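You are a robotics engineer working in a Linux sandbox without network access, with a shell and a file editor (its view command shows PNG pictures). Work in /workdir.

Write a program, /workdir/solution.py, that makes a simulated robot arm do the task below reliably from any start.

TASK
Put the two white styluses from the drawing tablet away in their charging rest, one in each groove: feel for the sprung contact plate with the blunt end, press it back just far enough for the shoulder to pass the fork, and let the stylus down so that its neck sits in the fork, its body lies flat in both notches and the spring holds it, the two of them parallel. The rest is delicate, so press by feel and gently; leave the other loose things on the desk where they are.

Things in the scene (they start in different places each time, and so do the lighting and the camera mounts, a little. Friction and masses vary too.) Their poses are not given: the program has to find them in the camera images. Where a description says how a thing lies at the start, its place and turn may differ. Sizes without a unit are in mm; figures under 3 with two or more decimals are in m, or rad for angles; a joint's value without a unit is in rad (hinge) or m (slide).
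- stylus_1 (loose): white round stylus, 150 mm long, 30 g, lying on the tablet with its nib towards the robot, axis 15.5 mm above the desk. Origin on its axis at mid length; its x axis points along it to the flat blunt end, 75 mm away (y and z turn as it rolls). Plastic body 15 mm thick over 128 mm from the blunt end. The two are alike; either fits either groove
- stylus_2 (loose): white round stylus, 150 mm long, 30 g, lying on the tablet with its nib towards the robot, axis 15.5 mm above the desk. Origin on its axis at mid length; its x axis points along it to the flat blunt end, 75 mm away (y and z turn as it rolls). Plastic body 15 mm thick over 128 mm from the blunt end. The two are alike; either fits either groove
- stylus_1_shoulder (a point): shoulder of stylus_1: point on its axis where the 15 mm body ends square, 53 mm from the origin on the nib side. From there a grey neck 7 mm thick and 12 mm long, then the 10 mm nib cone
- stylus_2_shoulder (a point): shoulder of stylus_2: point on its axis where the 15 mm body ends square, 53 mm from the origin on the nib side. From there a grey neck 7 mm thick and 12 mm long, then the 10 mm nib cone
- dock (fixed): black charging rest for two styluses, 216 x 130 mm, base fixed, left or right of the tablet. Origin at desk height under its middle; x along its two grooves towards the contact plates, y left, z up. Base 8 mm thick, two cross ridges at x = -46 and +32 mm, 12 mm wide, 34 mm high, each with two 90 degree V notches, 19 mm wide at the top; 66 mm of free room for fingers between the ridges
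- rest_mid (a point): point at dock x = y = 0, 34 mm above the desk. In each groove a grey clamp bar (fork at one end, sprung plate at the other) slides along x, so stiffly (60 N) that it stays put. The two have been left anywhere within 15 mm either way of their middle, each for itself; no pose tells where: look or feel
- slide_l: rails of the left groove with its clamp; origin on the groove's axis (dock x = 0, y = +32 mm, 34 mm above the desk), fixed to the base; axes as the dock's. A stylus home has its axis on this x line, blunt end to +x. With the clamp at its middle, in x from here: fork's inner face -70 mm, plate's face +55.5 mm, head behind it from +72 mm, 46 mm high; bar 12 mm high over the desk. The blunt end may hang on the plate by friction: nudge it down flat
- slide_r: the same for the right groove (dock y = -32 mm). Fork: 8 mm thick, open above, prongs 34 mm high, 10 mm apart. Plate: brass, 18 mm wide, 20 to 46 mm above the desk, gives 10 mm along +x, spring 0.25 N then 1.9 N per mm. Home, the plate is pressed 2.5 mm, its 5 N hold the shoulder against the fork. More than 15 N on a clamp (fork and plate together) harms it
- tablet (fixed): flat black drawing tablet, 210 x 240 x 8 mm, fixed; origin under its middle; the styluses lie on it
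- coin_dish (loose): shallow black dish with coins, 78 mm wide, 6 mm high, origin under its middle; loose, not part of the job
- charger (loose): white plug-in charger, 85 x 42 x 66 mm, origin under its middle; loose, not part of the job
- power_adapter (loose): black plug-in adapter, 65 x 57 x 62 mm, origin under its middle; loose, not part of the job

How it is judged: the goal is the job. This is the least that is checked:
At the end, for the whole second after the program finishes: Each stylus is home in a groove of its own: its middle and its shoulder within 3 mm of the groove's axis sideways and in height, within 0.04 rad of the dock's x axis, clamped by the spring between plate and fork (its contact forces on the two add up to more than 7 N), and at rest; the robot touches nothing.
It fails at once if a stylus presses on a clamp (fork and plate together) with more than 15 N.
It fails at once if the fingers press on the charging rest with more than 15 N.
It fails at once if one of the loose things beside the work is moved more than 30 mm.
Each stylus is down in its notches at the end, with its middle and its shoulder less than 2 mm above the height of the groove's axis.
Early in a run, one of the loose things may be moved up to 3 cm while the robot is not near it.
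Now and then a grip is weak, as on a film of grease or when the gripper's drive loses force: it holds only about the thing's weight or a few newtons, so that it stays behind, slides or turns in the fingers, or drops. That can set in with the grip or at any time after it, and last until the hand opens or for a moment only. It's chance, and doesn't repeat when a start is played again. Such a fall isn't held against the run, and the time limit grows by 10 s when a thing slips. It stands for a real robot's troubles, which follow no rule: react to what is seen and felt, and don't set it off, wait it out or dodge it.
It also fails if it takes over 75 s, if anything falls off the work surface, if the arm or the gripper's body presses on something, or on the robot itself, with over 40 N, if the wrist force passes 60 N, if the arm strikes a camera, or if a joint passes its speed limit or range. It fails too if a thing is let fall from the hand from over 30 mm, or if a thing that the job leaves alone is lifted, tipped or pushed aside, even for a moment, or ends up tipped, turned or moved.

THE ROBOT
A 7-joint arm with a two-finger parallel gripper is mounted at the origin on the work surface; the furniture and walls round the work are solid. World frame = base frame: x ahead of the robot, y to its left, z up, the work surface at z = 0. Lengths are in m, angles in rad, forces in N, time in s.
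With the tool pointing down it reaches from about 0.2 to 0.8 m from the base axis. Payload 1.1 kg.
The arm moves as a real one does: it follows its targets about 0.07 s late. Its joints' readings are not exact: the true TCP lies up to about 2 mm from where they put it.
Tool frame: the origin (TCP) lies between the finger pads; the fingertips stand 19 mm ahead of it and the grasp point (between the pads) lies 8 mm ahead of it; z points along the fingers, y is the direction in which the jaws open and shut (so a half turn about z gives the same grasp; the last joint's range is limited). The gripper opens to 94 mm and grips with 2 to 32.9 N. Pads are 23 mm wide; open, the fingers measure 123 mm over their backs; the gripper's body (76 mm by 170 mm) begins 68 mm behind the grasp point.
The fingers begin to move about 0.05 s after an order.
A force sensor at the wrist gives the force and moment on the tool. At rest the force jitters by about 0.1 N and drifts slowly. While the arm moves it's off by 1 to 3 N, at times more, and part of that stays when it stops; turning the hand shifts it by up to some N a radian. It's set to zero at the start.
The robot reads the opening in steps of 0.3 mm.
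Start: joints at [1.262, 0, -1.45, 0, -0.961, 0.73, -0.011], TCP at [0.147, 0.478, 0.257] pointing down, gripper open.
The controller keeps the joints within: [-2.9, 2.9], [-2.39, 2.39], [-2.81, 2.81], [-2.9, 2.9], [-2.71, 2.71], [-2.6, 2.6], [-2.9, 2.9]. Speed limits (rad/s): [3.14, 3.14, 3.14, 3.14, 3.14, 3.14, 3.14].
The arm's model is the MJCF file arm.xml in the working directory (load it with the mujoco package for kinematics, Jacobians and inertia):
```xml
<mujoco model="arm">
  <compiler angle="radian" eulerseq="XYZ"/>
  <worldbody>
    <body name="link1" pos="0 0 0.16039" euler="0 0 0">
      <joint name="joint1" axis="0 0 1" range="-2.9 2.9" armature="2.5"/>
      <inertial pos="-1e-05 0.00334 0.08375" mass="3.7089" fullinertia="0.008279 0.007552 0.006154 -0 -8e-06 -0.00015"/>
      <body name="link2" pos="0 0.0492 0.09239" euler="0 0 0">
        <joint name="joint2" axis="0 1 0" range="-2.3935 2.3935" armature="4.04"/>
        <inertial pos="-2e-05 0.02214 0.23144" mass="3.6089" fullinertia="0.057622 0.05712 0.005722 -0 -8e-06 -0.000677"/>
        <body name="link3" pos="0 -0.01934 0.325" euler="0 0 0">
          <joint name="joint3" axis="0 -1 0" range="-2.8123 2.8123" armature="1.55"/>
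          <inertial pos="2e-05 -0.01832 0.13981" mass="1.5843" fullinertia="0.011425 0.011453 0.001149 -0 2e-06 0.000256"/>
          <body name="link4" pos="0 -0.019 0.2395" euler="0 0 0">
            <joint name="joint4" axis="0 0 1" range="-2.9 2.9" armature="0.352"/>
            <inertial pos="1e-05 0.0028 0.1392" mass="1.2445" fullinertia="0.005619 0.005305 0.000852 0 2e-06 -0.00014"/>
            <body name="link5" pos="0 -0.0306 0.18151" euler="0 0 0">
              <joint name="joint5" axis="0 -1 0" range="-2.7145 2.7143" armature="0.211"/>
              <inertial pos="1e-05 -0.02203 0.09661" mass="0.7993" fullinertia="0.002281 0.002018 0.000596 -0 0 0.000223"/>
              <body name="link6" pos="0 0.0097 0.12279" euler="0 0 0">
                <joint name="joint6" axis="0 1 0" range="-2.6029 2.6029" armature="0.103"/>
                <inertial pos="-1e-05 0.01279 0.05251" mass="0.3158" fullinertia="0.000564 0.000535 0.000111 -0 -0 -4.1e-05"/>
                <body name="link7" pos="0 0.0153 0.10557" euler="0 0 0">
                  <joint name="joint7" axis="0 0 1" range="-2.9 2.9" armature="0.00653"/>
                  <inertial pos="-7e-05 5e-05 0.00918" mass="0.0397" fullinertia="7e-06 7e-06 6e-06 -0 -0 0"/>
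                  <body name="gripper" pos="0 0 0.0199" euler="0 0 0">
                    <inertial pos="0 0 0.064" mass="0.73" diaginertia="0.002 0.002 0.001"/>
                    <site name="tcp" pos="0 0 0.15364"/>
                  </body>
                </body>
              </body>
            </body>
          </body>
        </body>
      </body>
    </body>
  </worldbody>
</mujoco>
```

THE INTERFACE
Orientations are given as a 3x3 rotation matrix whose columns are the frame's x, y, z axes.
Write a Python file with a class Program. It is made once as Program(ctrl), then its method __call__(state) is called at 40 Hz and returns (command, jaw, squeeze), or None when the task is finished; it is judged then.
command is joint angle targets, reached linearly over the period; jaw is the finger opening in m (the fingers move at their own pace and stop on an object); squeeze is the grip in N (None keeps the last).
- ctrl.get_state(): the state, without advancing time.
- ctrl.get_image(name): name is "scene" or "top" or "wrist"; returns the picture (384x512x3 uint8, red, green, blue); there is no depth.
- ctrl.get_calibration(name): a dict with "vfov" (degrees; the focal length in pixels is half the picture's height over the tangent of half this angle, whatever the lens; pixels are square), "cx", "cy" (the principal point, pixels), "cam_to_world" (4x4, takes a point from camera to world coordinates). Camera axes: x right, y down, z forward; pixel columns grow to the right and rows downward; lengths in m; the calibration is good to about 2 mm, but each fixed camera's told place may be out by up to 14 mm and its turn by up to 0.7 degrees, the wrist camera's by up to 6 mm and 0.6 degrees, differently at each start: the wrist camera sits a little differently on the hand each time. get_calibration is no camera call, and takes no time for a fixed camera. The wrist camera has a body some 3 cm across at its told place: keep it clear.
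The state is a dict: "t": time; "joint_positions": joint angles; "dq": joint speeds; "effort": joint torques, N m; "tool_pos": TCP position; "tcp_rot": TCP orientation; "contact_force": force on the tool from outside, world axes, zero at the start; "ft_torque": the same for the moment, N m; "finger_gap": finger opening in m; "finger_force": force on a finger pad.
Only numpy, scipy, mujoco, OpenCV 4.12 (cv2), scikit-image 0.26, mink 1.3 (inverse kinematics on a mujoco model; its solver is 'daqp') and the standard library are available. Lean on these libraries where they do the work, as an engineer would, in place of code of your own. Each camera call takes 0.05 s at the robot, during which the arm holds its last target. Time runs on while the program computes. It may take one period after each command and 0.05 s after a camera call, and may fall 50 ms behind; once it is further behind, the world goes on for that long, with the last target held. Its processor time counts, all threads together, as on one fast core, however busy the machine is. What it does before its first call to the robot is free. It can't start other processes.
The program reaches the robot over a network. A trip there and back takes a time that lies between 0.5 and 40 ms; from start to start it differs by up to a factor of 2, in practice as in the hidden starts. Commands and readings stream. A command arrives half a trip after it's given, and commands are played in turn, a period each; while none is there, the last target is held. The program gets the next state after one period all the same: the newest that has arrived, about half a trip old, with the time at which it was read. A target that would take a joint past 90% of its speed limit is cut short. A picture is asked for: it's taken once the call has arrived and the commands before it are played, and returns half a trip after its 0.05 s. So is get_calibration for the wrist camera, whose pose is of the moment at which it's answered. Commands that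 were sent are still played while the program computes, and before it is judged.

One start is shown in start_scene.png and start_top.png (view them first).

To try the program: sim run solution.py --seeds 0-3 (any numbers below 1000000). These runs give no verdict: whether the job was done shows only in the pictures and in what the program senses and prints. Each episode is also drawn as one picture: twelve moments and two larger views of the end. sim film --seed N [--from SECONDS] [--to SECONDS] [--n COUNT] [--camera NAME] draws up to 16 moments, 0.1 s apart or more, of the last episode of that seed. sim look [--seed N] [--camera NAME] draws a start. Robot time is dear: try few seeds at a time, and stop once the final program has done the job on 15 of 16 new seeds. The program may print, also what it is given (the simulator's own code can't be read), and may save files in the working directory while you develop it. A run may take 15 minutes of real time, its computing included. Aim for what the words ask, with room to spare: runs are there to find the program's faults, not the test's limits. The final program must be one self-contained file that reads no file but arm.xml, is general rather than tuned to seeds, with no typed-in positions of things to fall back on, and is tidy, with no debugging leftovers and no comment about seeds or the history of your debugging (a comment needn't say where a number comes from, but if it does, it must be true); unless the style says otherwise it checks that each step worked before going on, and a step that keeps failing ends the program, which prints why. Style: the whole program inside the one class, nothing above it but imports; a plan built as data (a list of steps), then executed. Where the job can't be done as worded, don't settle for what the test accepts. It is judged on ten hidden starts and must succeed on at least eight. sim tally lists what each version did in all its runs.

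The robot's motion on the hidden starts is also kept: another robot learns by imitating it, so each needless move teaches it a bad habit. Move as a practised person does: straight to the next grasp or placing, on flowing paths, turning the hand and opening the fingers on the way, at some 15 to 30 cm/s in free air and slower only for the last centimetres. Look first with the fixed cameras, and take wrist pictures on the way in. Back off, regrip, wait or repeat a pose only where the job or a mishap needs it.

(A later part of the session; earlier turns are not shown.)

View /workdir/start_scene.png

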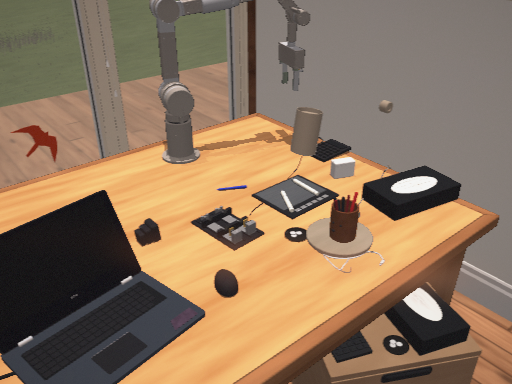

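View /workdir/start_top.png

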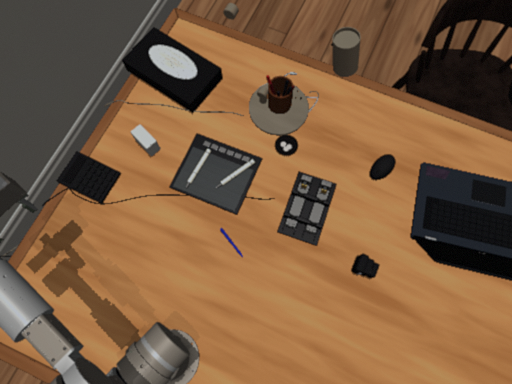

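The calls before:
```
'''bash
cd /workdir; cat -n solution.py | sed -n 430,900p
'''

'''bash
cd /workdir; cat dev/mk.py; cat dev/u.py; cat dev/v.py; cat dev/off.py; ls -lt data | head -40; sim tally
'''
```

```text
   430	    # ------------------------------------------------------------------ where things can lie
   431	
   432	    def ground(self, points, job):
   433	        """The height of what lies under the points: desk, tablet, rest or the job's other stylus."""
   434	        def on(slab, local):
   435	            return (abs(local[..., 0] - slab[0]) < slab[1]) & (abs(local[..., 1]) < slab[2])
   436	
   437	        dock, other = self.local(self.dock, points), self.local(self.styluses[1 - job], points)
   438	        x, off = dock[..., 0], abs(abs(dock[..., 1]) - self.GROOVE_Y[0])
   439	        behind = x - np.where(dock[..., 1] > 0, *self.plates)
   440	        fork = abs(behind + self.FORK_TO_PLATE + 0.004) < 0.004
   441	        ridge = (np.minimum(*[abs(x - r) for r in self.RIDGE_X]) < 0.006) & on(self.BASE, dock)
   442	        notch = np.minimum(self.GROOVE_Z - np.sqrt(2) * self.RADIUS + off, self.GROOVE_Z)
   443	        beside = (abs(other[..., 0]) < self.BODY / 2) & (abs(other[..., 1]) < self.RADIUS)
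   444	        return self.tablet[2] + np.max([
   445	            self.SLAB * (on(self.TABLET, self.local(self.tablet, points)) | on(self.BASE, dock)),
   446	            0.012 * ((off < 0.016) & (behind > -self.FORK_TO_PLATE - 0.008) & (behind < 0.037)),
   447	            0.046 * ((off < 0.009) & (behind > 0) & (behind < 0.037)),
   448	            0.046 * ((off < 0.016) & (behind > 0.0165) & (behind < 0.037)),
   449	            self.GROOVE_Z * (fork & (off > 0.005) & (off < 0.014)),
   450	            notch * ridge,
   451	            (self.styluses[1 - job][2] - self.tablet[2] + np.sqrt(abs(self.RADIUS ** 2 - other[..., 1] ** 2))) * beside,
   452	        ], axis=0)
   453	
   454	    def resting(self, pose, job, view=None):
   455	        """The stylus's pose with the height and pitch at which it can lie there; it keeps its place in the view."""
   456	        along = np.arange(-self.BODY / 2 - 0.012, self.BODY / 2 - 0.003, 0.001)
   457	        radius = np.where(along < -self.BODY / 2, self.NECK_RADIUS, self.RADIUS)[:, None]
   458	        turn, slopes = np.linspace(-1.4, 1.4, 29), np.linspace(-0.5, 0.5, 201)
   459	        for _ in range(1 if view is None else 2):
   460	            lowest = []
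   461	            for aside in np.linspace(-0.002, 0.002, 9):
   462	                skin = np.stack(np.broadcast_arrays(along[:, None], aside + radius * np.sin(turn), 0), -1)
   463	                axis = (self.ground(self.place(self.frame(pose * [1, 1, 1, 1, 0]), skin), job) + radius * np.cos(turn)).max(1)
   464	                heights = (axis + slopes[:, None] * along).max(1)
   465	                lowest.append((heights.min() + 0.3 * abs(aside), heights.min(), slopes[heights.argmin()]))
   466	            _, z, slope = min(lowest)
   467	            ends = np.array([self.shifted(pose, side * 0.05)[:3] for side in (-1, 1)])
   468	            if view is not None:
   469	                eye = view.camera[:3, 3]
   470	                ends = eye + (ends - eye) * ((z + slope * np.array([0.05, -0.05]) - eye[2]) / (ends[:, 2] - eye[2]))[:, None]
   471	            pose = np.r_[ends.mean(0)[:2], z, np.arctan2(*(ends[1] - ends[0])[1::-1]), np.arctan(slope)]
   472	        return pose
   473	
   474	    def unclaimed(self, poses, job):
   475	        """Those of the poses that are neither the other job's stylus nor the tablet's row of buttons."""
   476	        buttons = self.pose_of(self.frame(self.tablet) @ self.frame([self.BUTTON_ROW_X, 0, self.SLAB, np.pi / 2, 0]))
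   477	        return [pose for pose in poses if not any(
   478	            abs(np.sin(pose[3] - known[3])) < 0.2 and np.all(abs(self.local(known, pose[:3])[:2]) < [0.07, 0.014])
   479	            for known in (self.styluses[1 - job], buttons))]
   480	
   481	    def choose_grip(self, job):
   482	        """How far ahead of the body's middle to grip, the hand's pose for that, and the pose to straddle it in first.
   483	
   484	        The last is None where the fingers have room. A stylus that lies against an edge is
   485	        straddled high and rolled aside before the fingers go down.
   486	        """
   487	        stylus = self.styluses[job]
   488	        frame = self.frame(stylus)
   489	        best_ahead = -0.4 * (self.plate(job) - self.PLATE_X)
   490	        depth = self.RADIUS - self.TIP_GAP
   491	
   492	        def tips(ahead, aside, width):
   493	            """The lowest height of the fingertips over the stylus's axis."""
   494	            y = np.linspace(self.RADIUS, width, 12)
   495	            grid = np.stack(np.broadcast_arrays(ahead + np.linspace(-0.0145, 0.0145, 11)[:, None], aside + np.r_[y, -y], 0), -1)
   496	            points = self.place(frame, grid)
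   497	            return max((self.ground(points, job) + self.TIP_GAP - points[..., 2]).max(), -depth)
   498	
   499	        def hand(ahead, aside, height):
   500	            return self.pose_of(frame @ self.frame([ahead, aside, height + self.FINGERTIP, 0, 0]))
   501	
   502	        if tips(best_ahead, 0, 0.034) < 0.0001 - depth:
   503	            return best_ahead, hand(best_ahead, 0, -depth), None
   504	        options = []
   505	        for ahead, aside in itertools.product(best_ahead + np.arange(-0.04, 0.041, 0.004), (0, 0.026, -0.026)):
   506	            first = max(tips(ahead, u * aside, 0.024) for u in (0, 0.5, 1))
   507	            last = tips(ahead, aside, 0.024)
   508	            cost = 20 * max(last + 0.003, 0) + 40 * max(first - 0.004, 0) + abs(ahead - best_ahead) + abs(aside)
   509	            options.append((cost, ahead, aside, first, last))
   510	        _, ahead, aside, first, last = min(options)
   511	        if first > 0.005:
   512	            raise self.Mishap("the stylus lies where the fingers cannot get at it")
   513	        return ahead, hand(ahead, aside, last), hand(ahead, 0, first)
   514	
   515	    # ------------------------------------------------------------------ geometry
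   516	
   517	    @staticmethod
   518	    def frame(pose):
   519	        cy, sy, cp, sp = np.cos(pose[3]), np.sin(pose[3]), np.cos(pose[4]), np.sin(pose[4])
   520	        return np.array([[cy * cp, -sy, cy * sp, pose[0]], [sy * cp, cy, sy * sp, pose[1]],
   521	                         [-sp, 0, cp, pose[2]], [0, 0, 0, 1]])
   522	
   523	    @staticmethod
   524	    def pose_of(frame):
   525	        return np.r_[frame[:3, 3], np.arctan2(frame[1, 0], frame[0, 0]), -np.arcsin(frame[2, 0])]
   526	
   527	    @staticmethod
   528	    def place(frame, points):
   529	        return points @ frame[:3, :3].T + frame[:3, 3]
   530	
   531	    def local(self, pose, points):
   532	        frame = self.frame(pose)
   533	        return (points - frame[:3, 3]) @ frame[:3, :3]
   534	
   535	    def shifted(self, pose, ahead, up=0.0):
   536	        return pose + np.r_[self.frame(pose)[:3, 0] * ahead + [0, 0, up], 0, 0]
   537	
   538	    def raised(self, z):
   539	        return np.r_[self.pose[:2], max(z, self.pose[2]), self.pose[3:]]
   540	
   541	    def between(self, goal, share, up):
   542	        pose = self.pose + share * (goal - self.pose)
   543	        pose[2] = max(goal[2], self.pose[2]) + up
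   544	        return pose
   545	
   546	    def hand(self):
   547	        tool = np.eye(4)
   548	        tool[:3, :3], tool[:3, 3] = self.state["tcp_rot"], self.state["tool_pos"]
   549	        return tool @ self.TOOL_TO_HAND
   550	
   551	    def in_groove(self, job, x, aside, rise, tilt):
   552	        """The hand's pose that puts the held stylus's blunt end at that place in the job's groove."""
   553	        end = self.frame([x, self.GROOVE_Y[self.grooves[job]] + aside, self.GROOVE_Z + rise, 0, tilt])
   554	        return self.pose_of(self.frame(self.dock) @ end @ np.linalg.inv(self.held))
   555	
   556	    # ------------------------------------------------------------------ motion
   557	
   558	    def command(self, pose, contact=0.0, blocked=False):
   559	        """The command for a hand pose, with the joints' friction and inertia fed forward.
   560	
   561	        The servos' own integrators take the friction over while the arm is slow, but they stop
   562	        under load: in `contact` (0 to 1) the joints' errors are integrated here instead. While
   563	        the hand is `blocked`, the friction's sign is kept, as turning it round would give a shove.
   564	        """
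   565	        self.pose, self.stride = np.array(pose), pose - self.pose
   566	        self.reach.set_target(mink.SE3.from_matrix(self.frame(pose) @ self.TOOL_TO_HAND))
   567	        for _ in range(2):
   568	            self.arm.integrate_inplace(mink.solve_ik(self.arm, [self.reach, self.posture], 1.0, "daqp", 1e-9), 1.0)
   569	        q, now = self.arm.q, self.state["joint_positions"]
   570	        due, before, last = self.targets[-3], self.targets[-2], self.targets[-1]
   571	        self.targets.append(q)
   572	        if not blocked:
   573	            behind = q - now - np.clip(q - now, -4e-4, 4e-4)
   574	            self.slip_way = np.clip(self.slip_way + (q - last) / 3e-4 + 150 * behind, -1, 1)
   575	        owed = self.slip_way * self.FRICTION / self.SERVO_KP - self.wound
   576	        if np.abs(q - last).max() < 0.3 * self.DT:
   577	            self.wound += self.DT * (3.2 * owed * (1 - contact) - 3.5 * (due - now) * contact)
   578	        inertial = self.arm.get_inertia_matrix() @ (q - 2 * last + before) / self.DT ** 2 / self.SERVO_KP
   579	        self.boost += (owed + np.clip(inertial, -0.01, 0.01) - self.boost) * (1 - np.exp(-self.DT / self.SERVO_LEAD))
   580	        return q + self.boost, self.jaw, self.SQUEEZE
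   581	
   582	    def brake(self):
   583	        """Come to a halt without a jolt."""
   584	        stride = self.stride
   585	        for u in np.linspace(1, 0, 2 + int(np.linalg.norm(stride[:3]) / 0.0012))[1:-1]:
   586	            yield self.command(self.pose + u * stride)
   587	
   588	    def wait(self, seconds):
   589	        for _ in range(round(seconds / self.DT)):
   590	            yield self.command(self.pose)
   591	
   592	    def move(self, goal, bends=(), speed=SPEED, soft=False):
   593	        """Follow the Bezier curve to `goal`, easing in and out; a soft move ends more slowly."""
   594	        path = BPoly(np.array([self.pose, *bends, goal])[:, None], [0, 1])(np.linspace(0, 1, 400))
   595	        along = np.r_[0, np.cumsum(np.linalg.norm(np.diff(path, axis=0) * [1, 1, 1, 0.15, 0.15], axis=1))]
   596	        start, stop = 0.4, 0.7 if soft else 0.5
   597	        duration = max(along[-1] / speed + (start + stop) / 2, 0.7)
   598	        t = np.arange(self.DT / 2, duration, self.DT)
   599	        pace = (np.sin(np.pi / 2 * np.minimum(t / start, 1)) * np.sin(np.pi / 2 * np.minimum((duration - t) / stop, 1))) ** 2
   600	        for s in np.cumsum(pace) / pace.sum() * along[-1]:
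   601	            self.check_grip()
   602	            yield self.command(np.array([np.interp(s, along, column) for column in path.T]))
   603	
   604	    # ------------------------------------------------------------------ vision
   605	
   606	    def fixed_view(self, name):
   607	        told = self.ctrl.get_calibration(name)
   608	        return self.make_view(self.ctrl.get_image(name), told, np.array(told["cam_to_world"]))
   609	
   610	    def wrist_view(self):
   611	        self.state = self.ctrl.get_state()
   612	        view = self.make_view(self.ctrl.get_image("wrist"), self.lens, self.hand() @ self.mount)
   613	        view.hand, view.rows = self.hand(), self.clear_rows
   614	        return view
   615	
   616	    @staticmethod
   617	    def make_view(image, told, camera):
   618	        """A picture with its camera, and maps of how warm, how wooden and how white each pixel is."""
   619	        red, green, blue = cv2.split(image.astype(np.float32))
   620	        warm = red - blue
   621	        return types.SimpleNamespace(
   622	            camera=camera, rows=None, centre=np.array([told["cx"], told["cy"]]),
   623	            focal=len(image) / 2 / np.tan(np.radians(told["vfov"]) / 2),
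   624	            green=green, warm=warm,
   625	            wood=np.clip(warm / (0.4 * np.percentile(warm[::8, ::8], 85)), 0, 1),
   626	            white=np.maximum(np.minimum(red, blue) - 1.5 * np.maximum(-warm, 0) - 0.7 * np.maximum(warm - 20, 0), 0))
   627	
   628	    @staticmethod
   629	    def project(view, points, camera=None):
   630	        camera = view.camera if camera is None else camera
   631	        local = (points - camera[:3, 3]) @ camera[:3, :3]
   632	        return view.focal * local[..., :2] / local[..., 2:] + view.centre
   633	
   634	    @staticmethod
   635	    def sample(view, channel, pixels):
   636	        """The channel at those pixels; NaN outside the picture and where the hand is in the way."""
   637	        return cv2.remap(channel[:view.rows], pixels.astype(np.float32), None, cv2.INTER_LINEAR,
   638	                         borderMode=cv2.BORDER_CONSTANT, borderValue=np.nan)
   639	
   640	    def rectify(self, view, channel, frame, xs, ys):
   641	        """The channel over a grid in the frame's xy plane: rows along x, columns along y."""
   642	        points = frame[:3, 3] + xs[:, None, None] * frame[:3, 0] + ys[None, :, None] * frame[:3, 1]
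   643	        return self.sample(view, channel, self.project(view, points))
   644	
   645	    def find_slab(self, view, slab):
   646	        """The rough pose of the black rectangle of that size which lies on the desk within reach."""
   647	        step = 0.004
   648	        xs, ys = np.arange(0.1, 0.95, step), np.arange(-0.65, 0.65, step)
   649	        dark = np.nan_to_num(0.5 - self.rectify(view, view.wood, self.frame([0, 0, self.SLAB, 0, 0]), xs, ys))
   650	        gx, gy = np.meshgrid(*[np.arange(-45, 46) * step] * 2, indexing="ij")
   651	        best = (-1.0, None)
   652	        for yaw in np.arange(-1.0, 1.01, 0.08):
   653	            c, s = np.cos(yaw), np.sin(yaw)
   654	            out = np.maximum(abs(c * gx + s * gy) - slab[1], abs(c * gy - s * gx) - slab[2])
   655	            inside, rim = out < 0, (out > 0) & (out < 0.016)
   656	            border = inside & (out > -0.016)
   657	            kernel = (inside / inside.sum() + border / border.sum()) / 2 - rim / rim.sum()
   658	            _, score, _, (j, i) = cv2.minMaxLoc(cv2.filter2D(dark, -1, kernel.astype(np.float32), borderType=cv2.BORDER_CONSTANT))
   659	            best = max(best, (score, [xs[i], ys[j], 0, yaw, 0]), key=lambda b: b[0])
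   660	        if best[0] < 0.6:
   661	            raise self.Mishap("the tablet or the rest is not to be seen")
   662	        return self.fit_slab(view, self.shifted(np.array(best[1]), -slab[0]), slab, (4, 2))
   663	
   664	    def find_plate(self, view, groove):
   665	        """The x of a brass plate's face, from the edge of its top that is turned away from the camera; or None."""
   666	        step = 0.00025
   667	        xs = self.PLATE_X + np.arange(-0.024, 0.03, step)
   668	        frame = self.frame(self.dock) @ self.frame([0, self.GROOVE_Y[groove], self.PLATE_TOP, 0, 0])
   669	        warm = self.rectify(view, view.warm, frame, xs, np.arange(-0.007, 0.0071, 0.001)).mean(1)
   670	        warm = np.nan_to_num(warm - np.nanmedian(warm)) if np.isfinite(warm).any() else np.zeros(len(xs))
   671	        peak = warm[20:-20].argmax() + 20
   672	        if warm[peak] < 20:
   673	            return None
   674	        way = 1 if self.local(self.dock, view.camera[:3, 3])[0] < xs[peak] else -1
   675	        flank = warm[peak + way * np.arange(20)] / warm[peak]
   676	        edge = xs[peak] + way * step * np.interp(-0.5, -np.minimum.accumulate(flank), np.arange(20))
   677	        return edge - self.PLATE_THICK * (way > 0)
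   678	
   679	    def outline(self, view, pose, slab):
   680	        """Points where a slab's rounded rim is seen to end, in its frame, with their outward normals."""
   681	        middle, half = np.array([slab[0], 0, self.RIM_Z]), slab[1:]
   682	        eye = self.local(pose, view.camera[:3, 3]) - middle
   683	        points, normals = [], []
   684	        for axis, sign in itertools.product((0, 1), (1, -1)):
   685	            run = np.arange(0.008 - half[1 - axis], half[1 - axis] - 0.007, 0.003)
   686	            normal = sign * np.eye(3)[axis]
   687	            bulge = self.RIM_RADIUS * (np.hypot(1, (eye @ normal - half[axis]) / eye[2]) - 1)
   688	            points.append(middle + normal * (half[axis] + bulge) + run[:, None] * np.eye(3)[1 - axis])
   689	            normals.append(np.tile(normal, (len(run), 1)))
   690	        return np.vstack(points), np.vstack(normals)
   691	
   692	    def find_edges(self, view, pose, slab, span):
   693	        """Where black turns to wood within `span` pixels of a slab's outline: (points, pixels, pixel normals)."""
   694	        points, normals = self.outline(view, pose, slab)
   695	        frame = self.frame(pose)
   696	        pixels = self.project(view, self.place(frame, points))
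   697	        tangent = self.project(view, self.place(frame, points + 1e-3 * np.cross(normals, [0, 0, 1]))) - pixels
   698	        across = tangent[:, ::-1] * [1, -1] / np.linalg.norm(tangent, axis=1, keepdims=True)
   699	        offsets = np.arange(-span - 3, span + 3.1, 0.25)
   700	        lines = pixels[:, None] + across[:, None] * offsets[:, None]
   701	        rise = gaussian_filter1d(self.sample(view, view.wood, lines), 3, axis=1, order=1)[:, 12:-12]
   702	        sharp = gaussian_filter1d(self.sample(view, view.green, lines), 3, axis=1, order=1)
   703	        rise = np.nan_to_num(rise)
   704	        near = rise.argmax(1)[:, None] + 12 + np.arange(-5, 6)
   705	        weight = np.maximum(np.take_along_axis(sharp, near, 1), 1e-6) ** 6
   706	        offset = (weight * offsets[near]).sum(1) / weight.sum(1)
   707	        good = (rise.max(1) > 0.03) & np.isfinite(offset)
   708	        return points[good], (pixels + across * offset[:, None])[good], across[good]
   709	
   710	    def edge_misses(self, view, pose, edges, camera=None):
   711	        points, pixels, across = edges
   712	        return ((self.project(view, self.place(self.frame(pose), points), camera) - pixels) * across).sum(1)
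   713	
   714	    def fit_slab(self, view, pose, slab, spans):
   715	        """Fit a slab's place and yaw to its outline, which is sought within each of the spans in turn."""
   716	        free = np.eye(5)[[0, 1, 3]]
   717	        for span in spans:
   718	            edges = self.find_edges(view, pose, slab, span)
   719	            if len(edges[0]) < 30:
   720	                raise self.Mishap("too little of the tablet or the rest is in view")
   721	            fit = least_squares(lambda d: np.r_[self.edge_misses(view, pose + d @ free, edges), d / 0.02], np.zeros(3),
   722	                                loss="cauchy", f_scale=span / 4, x_scale=1e-2, max_nfev=15, xtol=1e-3)
   723	            pose = pose + fit.x @ free
   724	        return pose
   725	
   726	    def find_holes(self, view):
   727	        """The pixels of the four holes in the camera bracket."""
   728	        around = cv2.morphologyEx(view.green, cv2.MORPH_CLOSE, np.ones((19, 19), np.uint8))
   729	        _, _, stats, spots = cv2.connectedComponentsWithStats((view.green < 0.55 * around).astype(np.uint8))
   730	        expected = self.project(view, self.BRACKET_HOLES, self.mount)
   731	        spots = spots[(stats[:, 4] > 30) & (stats[:, 2:4].max(1) < 19) & (stats[:, 2:4].min(1) > 5)]
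   732	        pattern = expected - expected.mean(0)
   733	        best = (2.5, None)
   734	        for four in itertools.product(*[spots[np.linalg.norm(spots - e, axis=1) < 65] for e in expected]):
   735	            shape = four - np.mean(four, axis=0)
   736	            scale = np.clip((shape * pattern).sum() / (pattern ** 2).sum(), 0.8, 1.25)
   737	            best = min(best, (np.std(shape - scale * pattern), np.array(four)), key=lambda b: b[0])
   738	        if best[1] is None:
   739	            raise self.Mishap("the camera bracket is not to be seen")
   740	        self.clear_rows = int(min(best[1][:, 1].min() - 32, 215))
   741	        return best[1]
   742	
   743	    def fit_tablet(self, view, holes):
   744	        """Fit the tablet's pose and the wrist camera's true seat to the bracket's holes and the tablet's outline."""
   745	        told = self.mount
   746	
   747	        def seat(d):
   748	            mount = told.copy()
   749	            mount[:3, :3] = Rotation.from_rotvec(d[3:6]).as_matrix() @ told[:3, :3]
   750	            mount[:3, 3] += d[:3]
   751	            return mount
   752	
   753	        def hole_misses(d):
   754	            return np.r_[(self.project(view, self.BRACKET_HOLES, seat(d)) - holes).ravel() / 0.5, d[:3] / 0.004, d[3:6] / 0.006]
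   755	
   756	        def misses(d):
   757	            outline = self.edge_misses(view, pose + np.r_[d[6:], 0], edges, view.hand @ seat(d))
   758	            return np.r_[np.arcsinh(outline / 0.3) * 0.3, hole_misses(d), (pose[2] + d[8]) / 0.002]
   759	
   760	        start = least_squares(hole_misses, np.zeros(6), method="lm", x_scale=1e-3).x
   761	        view.camera = view.hand @ seat(start)
   762	        pose = self.fit_slab(view, self.tablet, self.TABLET, (30, 8))
   763	        edges = self.find_edges(view, pose, self.TABLET, 3)
   764	        d = least_squares(misses, np.r_[start, np.zeros(4)], method="lm", x_scale=1e-3, xtol=1e-4).x
   765	        self.mount, self.tablet = seat(d), pose + np.r_[d[6:], 0]
   766	        view.camera = view.hand @ self.mount
   767	
   768	    def fit_dock(self, view):
   769	        """Fit the rest's pose, its height included, to its outline."""
   770	        pose = self.fit_slab(view, self.dock, self.BASE, (16, 4))
   771	        edges = self.find_edges(view, pose, self.BASE, 2)
   772	
   773	        def misses(d):
   774	            outline = self.edge_misses(view, pose + np.r_[d, 0], edges)
   775	            return np.r_[np.arcsinh(outline / 0.2) * 0.2, d / 0.01, (pose[2] + d[2] - self.tablet[2]) / 0.002]
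   776	
   777	        self.dock = pose + np.r_[least_squares(misses, np.zeros(4), method="lm", x_scale=1e-3, xtol=1e-4).x, 0]
   778	
   779	    def find_styluses(self, view, frame, span, turn):
   780	        """Rough poses of the middles of white rods in the frame's plane, best first."""
   781	        step = 0.002
   782	        xs = np.arange(-span - 0.07, span + 0.07, step)
   783	        ys = np.arange(-span - 0.012, span + 0.012, step)
   784	        found = []
   785	        for yaw in np.arange(-turn, turn + 0.01, 0.05):
   786	            turned = frame @ self.frame([0, 0, 0, yaw, 0])
   787	            level = np.sqrt(self.rectify(view, view.white, turned, xs, ys))
   788	            middle = np.minimum(level[:, 4:-8], level[:, 8:-4])
   789	            ridge = np.nan_to_num(middle - np.maximum(level[:, :-12], level[:, 12:]))
   790	            score = cv2.blur(np.clip(ridge, -2, 5), (3, round(self.BODY / step)), borderType=cv2.BORDER_CONSTANT)
   791	            score = score[35:-35]
   792	            for _ in range(3):
   793	                _, best, _, (j, i) = cv2.minMaxLoc(score)
   794	                found.append((best, self.pose_of(turned @ self.frame([xs[i + 35], ys[j + 6], 0, 0, 0]))))
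   795	                score[:, max(j - 10, 0):j + 11] = 0
   796	        poses = []
   797	        for score, pose in sorted(found, key=lambda f: -f[0]):
   798	            if score > 0.7 and all(np.linalg.norm(pose[:2] - other[:2]) > 0.04 for other in poses):
   799	                poses.append(pose)
   800	        return poses
   801	
   802	    def locate(self, view, job):
   803	        """Update the job's stylus from a wrist view of where it should be."""
   804	        plane = self.frame(self.resting(self.styluses[job], job) * [1, 1, 1, 1, 0])
   805	        found = self.unclaimed(self.find_styluses(view, plane, 0.05, 0.4), job)
   806	        if not found:
   807	            raise self.Mishap("the stylus is not where it was", "lost")
   808	        score, stylus = self.trace(view, found[0], job)
   809	        if score < self.SURE - 0.5:
   810	            raise self.Mishap("the stylus's blunt end is not to be seen", "lost")
   811	        self.styluses[job] = stylus
   812	
   813	    def trace(self, view, stylus, job):
   814	        """Refine a stylus's rough pose; returns its blunt end's score and the pose, or (0, None)."""
   815	        for _ in range(2):
   816	            line = self.trace_body(view, self.frame(self.shifted(self.resting(stylus, job, view), self.BODY / 2)))
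   817	            if line is None:
   818	                return 0.0, None
   819	            score, end = self.find_end(view, line, 0.03)
   820	            stylus = self.shifted(self.pose_of(line), end - self.BODY / 2)
   821	        return score, self.resting(stylus, job, view)
   822	
   823	    def trace_body(self, view, frame):
   824	        """The frame of a stylus's blunt end, moved and turned in its plane onto the body's two edges, or None.
   825	
   826	        Each row along the body votes for pairs of lines a body's width apart. The votes saturate,
   827	        so that a faint straight edge outweighs the strong but ragged edges of shadows.
   828	        """
   829	        step = 0.0001
   830	        xs, ys = np.arange(-0.115, -0.002, 0.0015), np.arange(-240, 241) * step
   831	        rise = gaussian_filter1d(self.rectify(view, view.white, frame, xs, ys), 3, axis=1, order=1)
   832	        seen = np.isfinite(rise[:, 120:-120]).all(1)
   833	        if seen.sum() < 10:
   834	            return None
   835	        xs, rise = xs[seen], np.nan_to_num(rise[seen])
   836	        right, left = (np.sqrt(np.maximum(sign * rise, -0.4 * sign * rise)) for sign in (1, -1))
   837	        eye = self.place(np.linalg.inv(frame), view.camera[:3, 3])
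   838	        half = round(self.RADIUS / step * min(np.hypot(1, eye[1] / eye[2]), 1.3))
   839	        slopes, offsets, halves = np.arange(-0.09, 0.0901, 0.0015), np.arange(-60, 61), half + np.arange(-2, 10)
   840	        columns = np.arange(-170, 171) + 240 + np.round(slopes[:, None] * (xs - xs.mean()) / step).astype(int)[..., None]
   841	        right, left = (side[np.arange(len(xs))[:, None], columns].mean(1) for side in (right, left))
   842	        votes = np.sqrt(right[:, 170 + offsets[:, None] - halves] * left[:, 170 + offsets[:, None] + halves]).max(2)
   843	        if votes.max() < 1.2:
   844	            return None
   845	        weight = np.maximum(votes - 0.96 * votes.max(), 0)
   846	        slope, offset = weight.sum(1) @ slopes / weight.sum(), weight.sum(0) @ offsets * step / weight.sum()
   847	        return frame @ self.frame([0, offset - slope * xs.mean(), 0, np.arctan(slope), 0])
   848	
   849	    def find_end(self, view, frame, span):
   850	        """How well a blunt end shows on the frame's x axis within `span` of its origin, and where (x).
   851	
   852	        It counts the edge of the end, the two edges of the dark ring behind it, and that the
   853	        body's sides run up to the end and no further. Each cue saturates, as shadows can fake any one.
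   854	        """
   855	        step = 0.00025
   856	        xs = np.arange(-span - 0.02, span + 0.01, step)
   857	        eye = self.place(np.linalg.inv(frame), view.camera[:3, 3])
   858	        facing = np.arctan2(eye[1], eye[2])
   859	        turn = facing + np.linspace(-0.95, 0.95, 21)
   860	        skin = np.stack(np.broadcast_arrays(xs[:, None], self.RADIUS * np.sin(turn), self.RADIUS * np.cos(turn)), -1)
   861	        light = np.log(self.sample(view, view.green, self.project(view, self.place(frame, skin))) + 20)
   862	        rise = np.nan_to_num(np.tanh(gaussian_filter1d(light, 2, axis=0, order=1) / 0.012))
   863	
   864	        ys = np.arange(-0.012, 0.0121, step)
   865	        strip = np.log(self.rectify(view, view.white, frame, xs, ys / np.cos(facing)) + 20)
   866	        slope = np.tanh(abs(gaussian_filter(strip, (3, 2), order=(0, 1))) / 0.02)
   867	        sides = np.nan_to_num(np.minimum(*[slope[:, abs(ys - side * (self.RADIUS + step)) < 0.0008].max(1) for side in (1, -1)]))
   868	
   869	        at = np.flatnonzero(abs(xs) <= span)
   870	        edge, across = rise.mean(1), abs(rise).mean(1)
   871	        near, far = (round(distance / step) for distance in self.RING)
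   872	        run = np.cumsum(sides)
   873	        score = (np.maximum(edge[at - near], 0) + np.maximum(-edge[at - far], 0) + across[at]
   874	                 + (run[at] - run[at - 48]) / 24 - (run[at + 32] - run[at]) / 32)
   875	        score += 0.4 * np.exp(-(xs[at] / 0.004) ** 2)
   876	        weight = np.maximum(score - score.max() + 0.5, 0) * (abs(at - at[score.argmax()]) < 8)
   877	        self.dbg = score
   878	        return score.max(), weight @ xs[at] / weight.sum()
```

```text
"""Builds dev/run.py: solution.py plus a recorder."""
import sys
src=open('/workdir/solution.py').read().replace('class Program:','class Base:')
extra=open(sys.argv[1]).read() if len(sys.argv)>1 else ''
open('/workdir/dev/run.py','w').write(src+'''

import pickle, time, os, traceback
np.set_printoptions(precision=2,suppress=True,linewidth=170)
class Rec:
    def __init__(s,c,o): s.c=c; s.o=o; s.pics=[]
    def get_state(s): return s.c.get_state()
    def get_calibration(s,n): return s.c.get_calibration(n)
    def get_image(s,n):
        st=s.c.get_state(); im=s.c.get_image(n); s.pics.append(dict(name=n,im=im,st=st,step=s.o.cur,cal=s.c.get_calibration(n) if n!='wrist' or len(s.pics)<2 else None)); return im
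class Program(Base):
    def __init__(s,c):
        s.cur=None; s.log=[]; s.ev=[]; s.rec=Rec(c,s); s.id=os.urandom(2).hex()
        for n in STEPS:
            if hasattr(s,n): setattr(s,n,s.wrap(n,getattr(s,n)))
        super().__init__(s.rec); s.plan.append(('inspect',None))
    def inspect(s,_):
        for y in (.085,-.085): 
            yield from s.move(s.pose_of(s.frame(s.dock)@s.frame([-.03,y,.11,0,0]))); yield from s.wait(.1); s.wrist_view()
    def wrap(s,n,f):
        def g(j):
            s.cur=(n,j)
            try: yield from f(j)
            finally:
                s.ev.append((n,j,s.state['t'],{k:np.copy(v) for k,v in s.__dict__.items() if k in('mount','tablet','dock','plates','held','styluses','felt','aim')}))
                P=lambda T: None if T is None else s.pose_of(T)*1e3
                m=f"{s.state['t']:.2f} {n} {j} "
                try:
                    if n=='survey': m+=f'mount {s.mount[:3,3]*1e3} tab {s.tablet*1e3} dock {s.dock*1e3} pl {np.array(s.plates)*1e3}'
                    if n in('sight','search','watch'): m+=f'{s.styluses[j]*1e3}'
                    if n=='grasp': m+=f"held {P(s.held)} gap {s.state['finger_gap']*1e3:.1f}"
                    if n=='carry': m+=f'dock {s.dock*1e3} pl {np.array(s.plates)*1e3} held {P(s.held)}'
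                    if n in('press','seat','ease_off','nudge'): m+=f'end {s.held_end()*1e3} felt-seen {(s.held_end()[0]-s.plate(j)+((s.frame(s.dock)[:3,:3].T@s.load()[:3])[0]+.25)/1900)*1e3:.2f} F {s.frame(s.dock)[:3,:3].T@s.load()[:3]} M {s.frame(s.dock)[:3,:3].T@s.load()[3:]}'
                    if n=='release': m+=f'home {np.array(s.seen_home,float)}'
                except Exception as e: m+=repr(e)
                print(m)
        return g
    def inject(s,st,out): return out
    def __call__(s,st):
        t=time.process_time()
        try: out=super().__call__(st)
        except Exception: print(traceback.format_exc()); out=None
        if out is not None: out=s.inject(st,out)
        s.log.append(dict(st=st,pose=s.pose.copy(),step=s.cur,q=s.targets[-1],cmd=None if out is None else out[0],cpu=time.process_time()-t,tare=s.tare.copy(),felt=np.nan,held=s.held,dock=getattr(s,'dock',None)))
        if out is None:
            print('id',s.id); pickle.dump(dict(log=s.log,pics=s.rec.pics,ev=s.ev),open(f'/workdir/data/r_{s.id}.pkl','wb'))
        return out
STEPS='survey sight grasp carry press seat release withdraw search put_back dip lift watch ease_off nudge inspect regrip'.split()
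'''+extra)
import numpy as np, pickle, glob, cv2
np.set_printoptions(precision=4,suppress=True,linewidth=150)
def K(c):
    f=192/np.tan(np.radians(c['vfov'])/2); return np.array([[f,0,c['cx']],[0,f,c['cy']],[0,0,1]])
def ray(c,uv):
    T=c['cam_to_world']; return T[:3,3],T[:3,:3]@np.linalg.solve(K(c),[uv[0],uv[1],1])
def onz(c,uv,z):
    o,d=ray(c,uv); return o+d*(z-o[2])/d[2]
def rect(im,c,z,x0,x1,y0,y1,res):
    X,Y=np.meshgrid(np.arange(x1,x0,-res),np.arange(y1,y0,-res),indexing='ij')
    P=np.stack([X,Y,0*X+z],-1); T=c['cam_to_world']
    q=((P-T[:3,3])@T[:3,:3])@K(c).T
    return cv2.remap(im,(q[...,0]/q[...,2]).astype('f4'),(q[...,1]/q[...,2]).astype('f4'),cv2.INTER_CUBIC)
def plot(t,rows,fn='../m.png',W=1700,H=260):
    out=[]
    for name,Y in rows:
        Y=np.array(Y,float).reshape(len(t),-1); im=np.full((H,W,3),255,'u1'); lo,hi=np.nanmin(Y),np.nanmax(Y); hi+=1e-9
        X=60+(np.array(t)-t[0])/(t[-1]-t[0])*(W-70)
        st=10**np.floor(np.log10((hi-lo)/2.5)); st*= 2 if (hi-lo)/st>12 else 1
        for v in np.arange(np.ceil(lo/st)*st,hi,st):
            y=int(H-20-(v-lo)/(hi-lo)*(H-35)); cv2.line(im,(60,y),(W,y),(225,)*3); cv2.putText(im,f'{v:.4g}' if abs(v)>1e-9 else '0',(2,y+4),0,.4,(0,0,0))
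        dt=1 if t[-1]-t[0]>8 else .25
        for v in np.arange(np.ceil(t[0]),t[-1],dt):
            x=int(60+(v-t[0])/(t[-1]-t[0])*(W-70)); cv2.line(im,(x,0),(x,H-15),(225,)*3); cv2.putText(im,f'{v:g}',(x-6,H-3),0,.4,(0,0,0))
        for y,c in zip(Y.T,[(0,0,220),(0,160,0),(220,0,0),(0,0,0),(200,0,200),(0,160,200),(150,150,0)]):
            cv2.polylines(im,[np.c_[X,H-20-(y-lo)/(hi-lo)*(H-35)].astype('i4')],False,c,1,cv2.LINE_AA)
        cv2.putText(im,name,(70,14),0,.55,(0,0,0)); out.append(im)
    cv2.imwrite(fn,np.vstack(out))
from off import *
fs=sorted(glob.glob('data/r_*.pkl'),key=os.path.getmtime); f=fs[-1] if len(sys.argv)<2 or sys.argv[1]=='-' else f'data/r_{sys.argv[1]}.pkl'
D=pickle.load(open(f,'rb')); L=D['log']; p=mk(L[0]['st'])
t0,t1=(float(a) for a in sys.argv[2:4]) if len(sys.argv)>3 else (None,None)
I=[]
for q in D['pics']:
    im=q['im'][...,::-1].copy(); cv2.putText(im,f"{q['st']['t']:.1f} {q['step']}",(5,375),0,.6,(0,0,255),2); I.append(im)
I+=[I[0]*0]*(-len(I)%4); cv2.imwrite('m2.png',np.vstack([np.hstack(I[i:i+4]) for i in range(0,len(I),4)]))
if t0 is None:
    a=[l['st']['t'] for l in L if l['step'] and l['step'][0] in('press','seat','release') and l['step'][1]==0]; t0,t1=(a[0],a[-1]) if a else (0,99)
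L=[l for l in L if t0<=l['st']['t']<=t1]; t=[l['st']['t'] for l in L]; E=[];C=[];F=[];M=[]; held=np.eye(4)
for l in L:
    p.state=l['st']; Di=np.linalg.inv(p.frame(l['dock'])); held=held if l['held'] is None else l['held']
    E.append(p.pose_of(Di@p.hand()@held)); C.append(p.pose_of(Di@p.frame(l['pose'])@held)); F.append(Di[:3,:3]@(l['st']['contact_force']-l['tare'][:3])); M.append(Di[:3,:3]@(l['st']['ft_torque']-l['tare'][3:]))
E=np.array(E)*1e3;C=np.array(C)*1e3
plot(t,[('x meas,cmd,felt',np.c_[E[:,0],C[:,0],np.nan_to_num([l['felt']*1e3 for l in L],nan=E[0,0])]),('y',np.c_[E[:,1],C[:,1]]),('z',np.c_[E[:,2],C[:,2]].clip(0,42)),('yaw,pitch',np.c_[E[:,3:],C[:,3:]]),('F',F),('M',M),('gap, fforce',[(l['st']['finger_gap']*1e3,l['st']['finger_force']) for l in L])],'m.png',H=230)
from u import *
import os,sys,time; os.chdir('/workdir'); sys.path.insert(0,'/workdir')
from solution import Program
class C:
    def __init__(s,st): s.st=st
    def get_state(s): return s.st
def mk(st): return Program(C(st))
def view(p,name,im,cal,st):
    p.state=st
    if name!='wrist': return p.make_view(im,cal,cal['cam_to_world'])
    v=p.make_view(im,cal,p.hand()@p.mount); v.hand=p.hand(); v.rows=p.clear_rows; return v
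total 149352
-rw-r--r-- 1 agent agent  7937791 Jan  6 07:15 r_844e.pkl
-rw-r--r-- 1 agent agent  7927348 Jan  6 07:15 r_be59.pkl
-rw-r--r-- 1 agent agent  7895162 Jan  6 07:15 r_60bf.pkl
-rw-r--r-- 1 agent agent  1182813 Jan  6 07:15 r_32e6.pkl
-rw-r--r-- 1 agent agent  7909813 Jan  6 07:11 r_660d.pkl
-rw-r--r-- 1 agent agent  8508723 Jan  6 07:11 r_1865.pkl
-rw-r--r-- 1 agent agent  7898770 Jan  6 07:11 r_eb86.pkl
-rw-r--r-- 1 agent agent 11906074 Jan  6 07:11 r_9d24.pkl
-rw-r--r-- 1 agent agent  7950062 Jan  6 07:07 r_5203.pkl
-rw-r--r-- 1 agent agent  7943387 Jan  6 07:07 r_d1d1.pkl
-rw-r--r-- 1 agent agent  7943332 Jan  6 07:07 r_1299.pkl
-rw-r--r-- 1 agent agent  7891258 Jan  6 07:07 r_19f4.pkl
-rw-r--r-- 1 agent agent 18349458 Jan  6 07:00 r_790f.pkl
-rw-r--r-- 1 agent agent  7890360 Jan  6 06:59 r_49c6.pkl
-rw-r--r-- 1 agent agent 10846505 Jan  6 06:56 r_218524.675.pkl
-rw-r--r-- 1 agent agent  5846028 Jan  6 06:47 r_218024.067.pkl
-rw-r--r-- 1 agent agent  3161234 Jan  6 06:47 r_218024.060.pkl
-rw-r--r-- 1 agent agent  3313665 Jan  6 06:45 r_217880.861.pkl
-rw-r--r-- 1 agent agent  7048481 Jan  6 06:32 p1.pkl
-rw-r--r-- 1 agent agent  1771099 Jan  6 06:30 p0_1799217006.864.pkl
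-rw-r--r-- 1 agent agent  1771099 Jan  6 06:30 p0_1799217006.663.pkl
version 1, dev/probe0.py: 2 runs, on seeds 0-1; peak wrist force 0 N, highest fall 0 mm, largest shift of a thing to be left alone 0 mm
version 2, dev/probe1.py: 1 runs, on seeds 0; peak wrist force 1 N, highest fall 0 mm, largest shift of a thing to be left alone 0 mm
version 3, dev/run.py: 1 runs, on seeds 0; peak wrist force 5 N, highest fall 0 mm, largest shift of a thing to be left alone 0 mm
version 4, dev/run.py: 2 runs, on seeds 1-2; peak wrist force 16 N, highest fall 0 mm, largest shift of a thing to be left alone 0 mm
version 5, dev/run.py: 2 runs, on seeds 1-2; peak wrist force 4 N, highest fall 0 mm, largest shift of a thing to be left alone 0 mm
version 6, dev/run.py: 2 runs, on seeds 1-2; peak wrist force 23 N, highest fall 0 mm, largest shift of a thing to be left alone 0 mm
version 7, dev/run.py: 4 runs, on seeds 2-5; peak wrist force 12 N, highest fall 0 mm, largest shift of a thing to be left alone 0 mm
version 8, dev/run.py: 4 runs, on seeds 6-9; peak wrist force 11 N, highest fall 0 mm, largest shift of a thing to be left alone 0 mm
version 9, dev/run.py: 4 runs, on seeds 7-10; peak wrist force 12 N, highest fall 0 mm, largest shift of a thing to be left alone 0 mm
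The program as it stands hasn't run.
```

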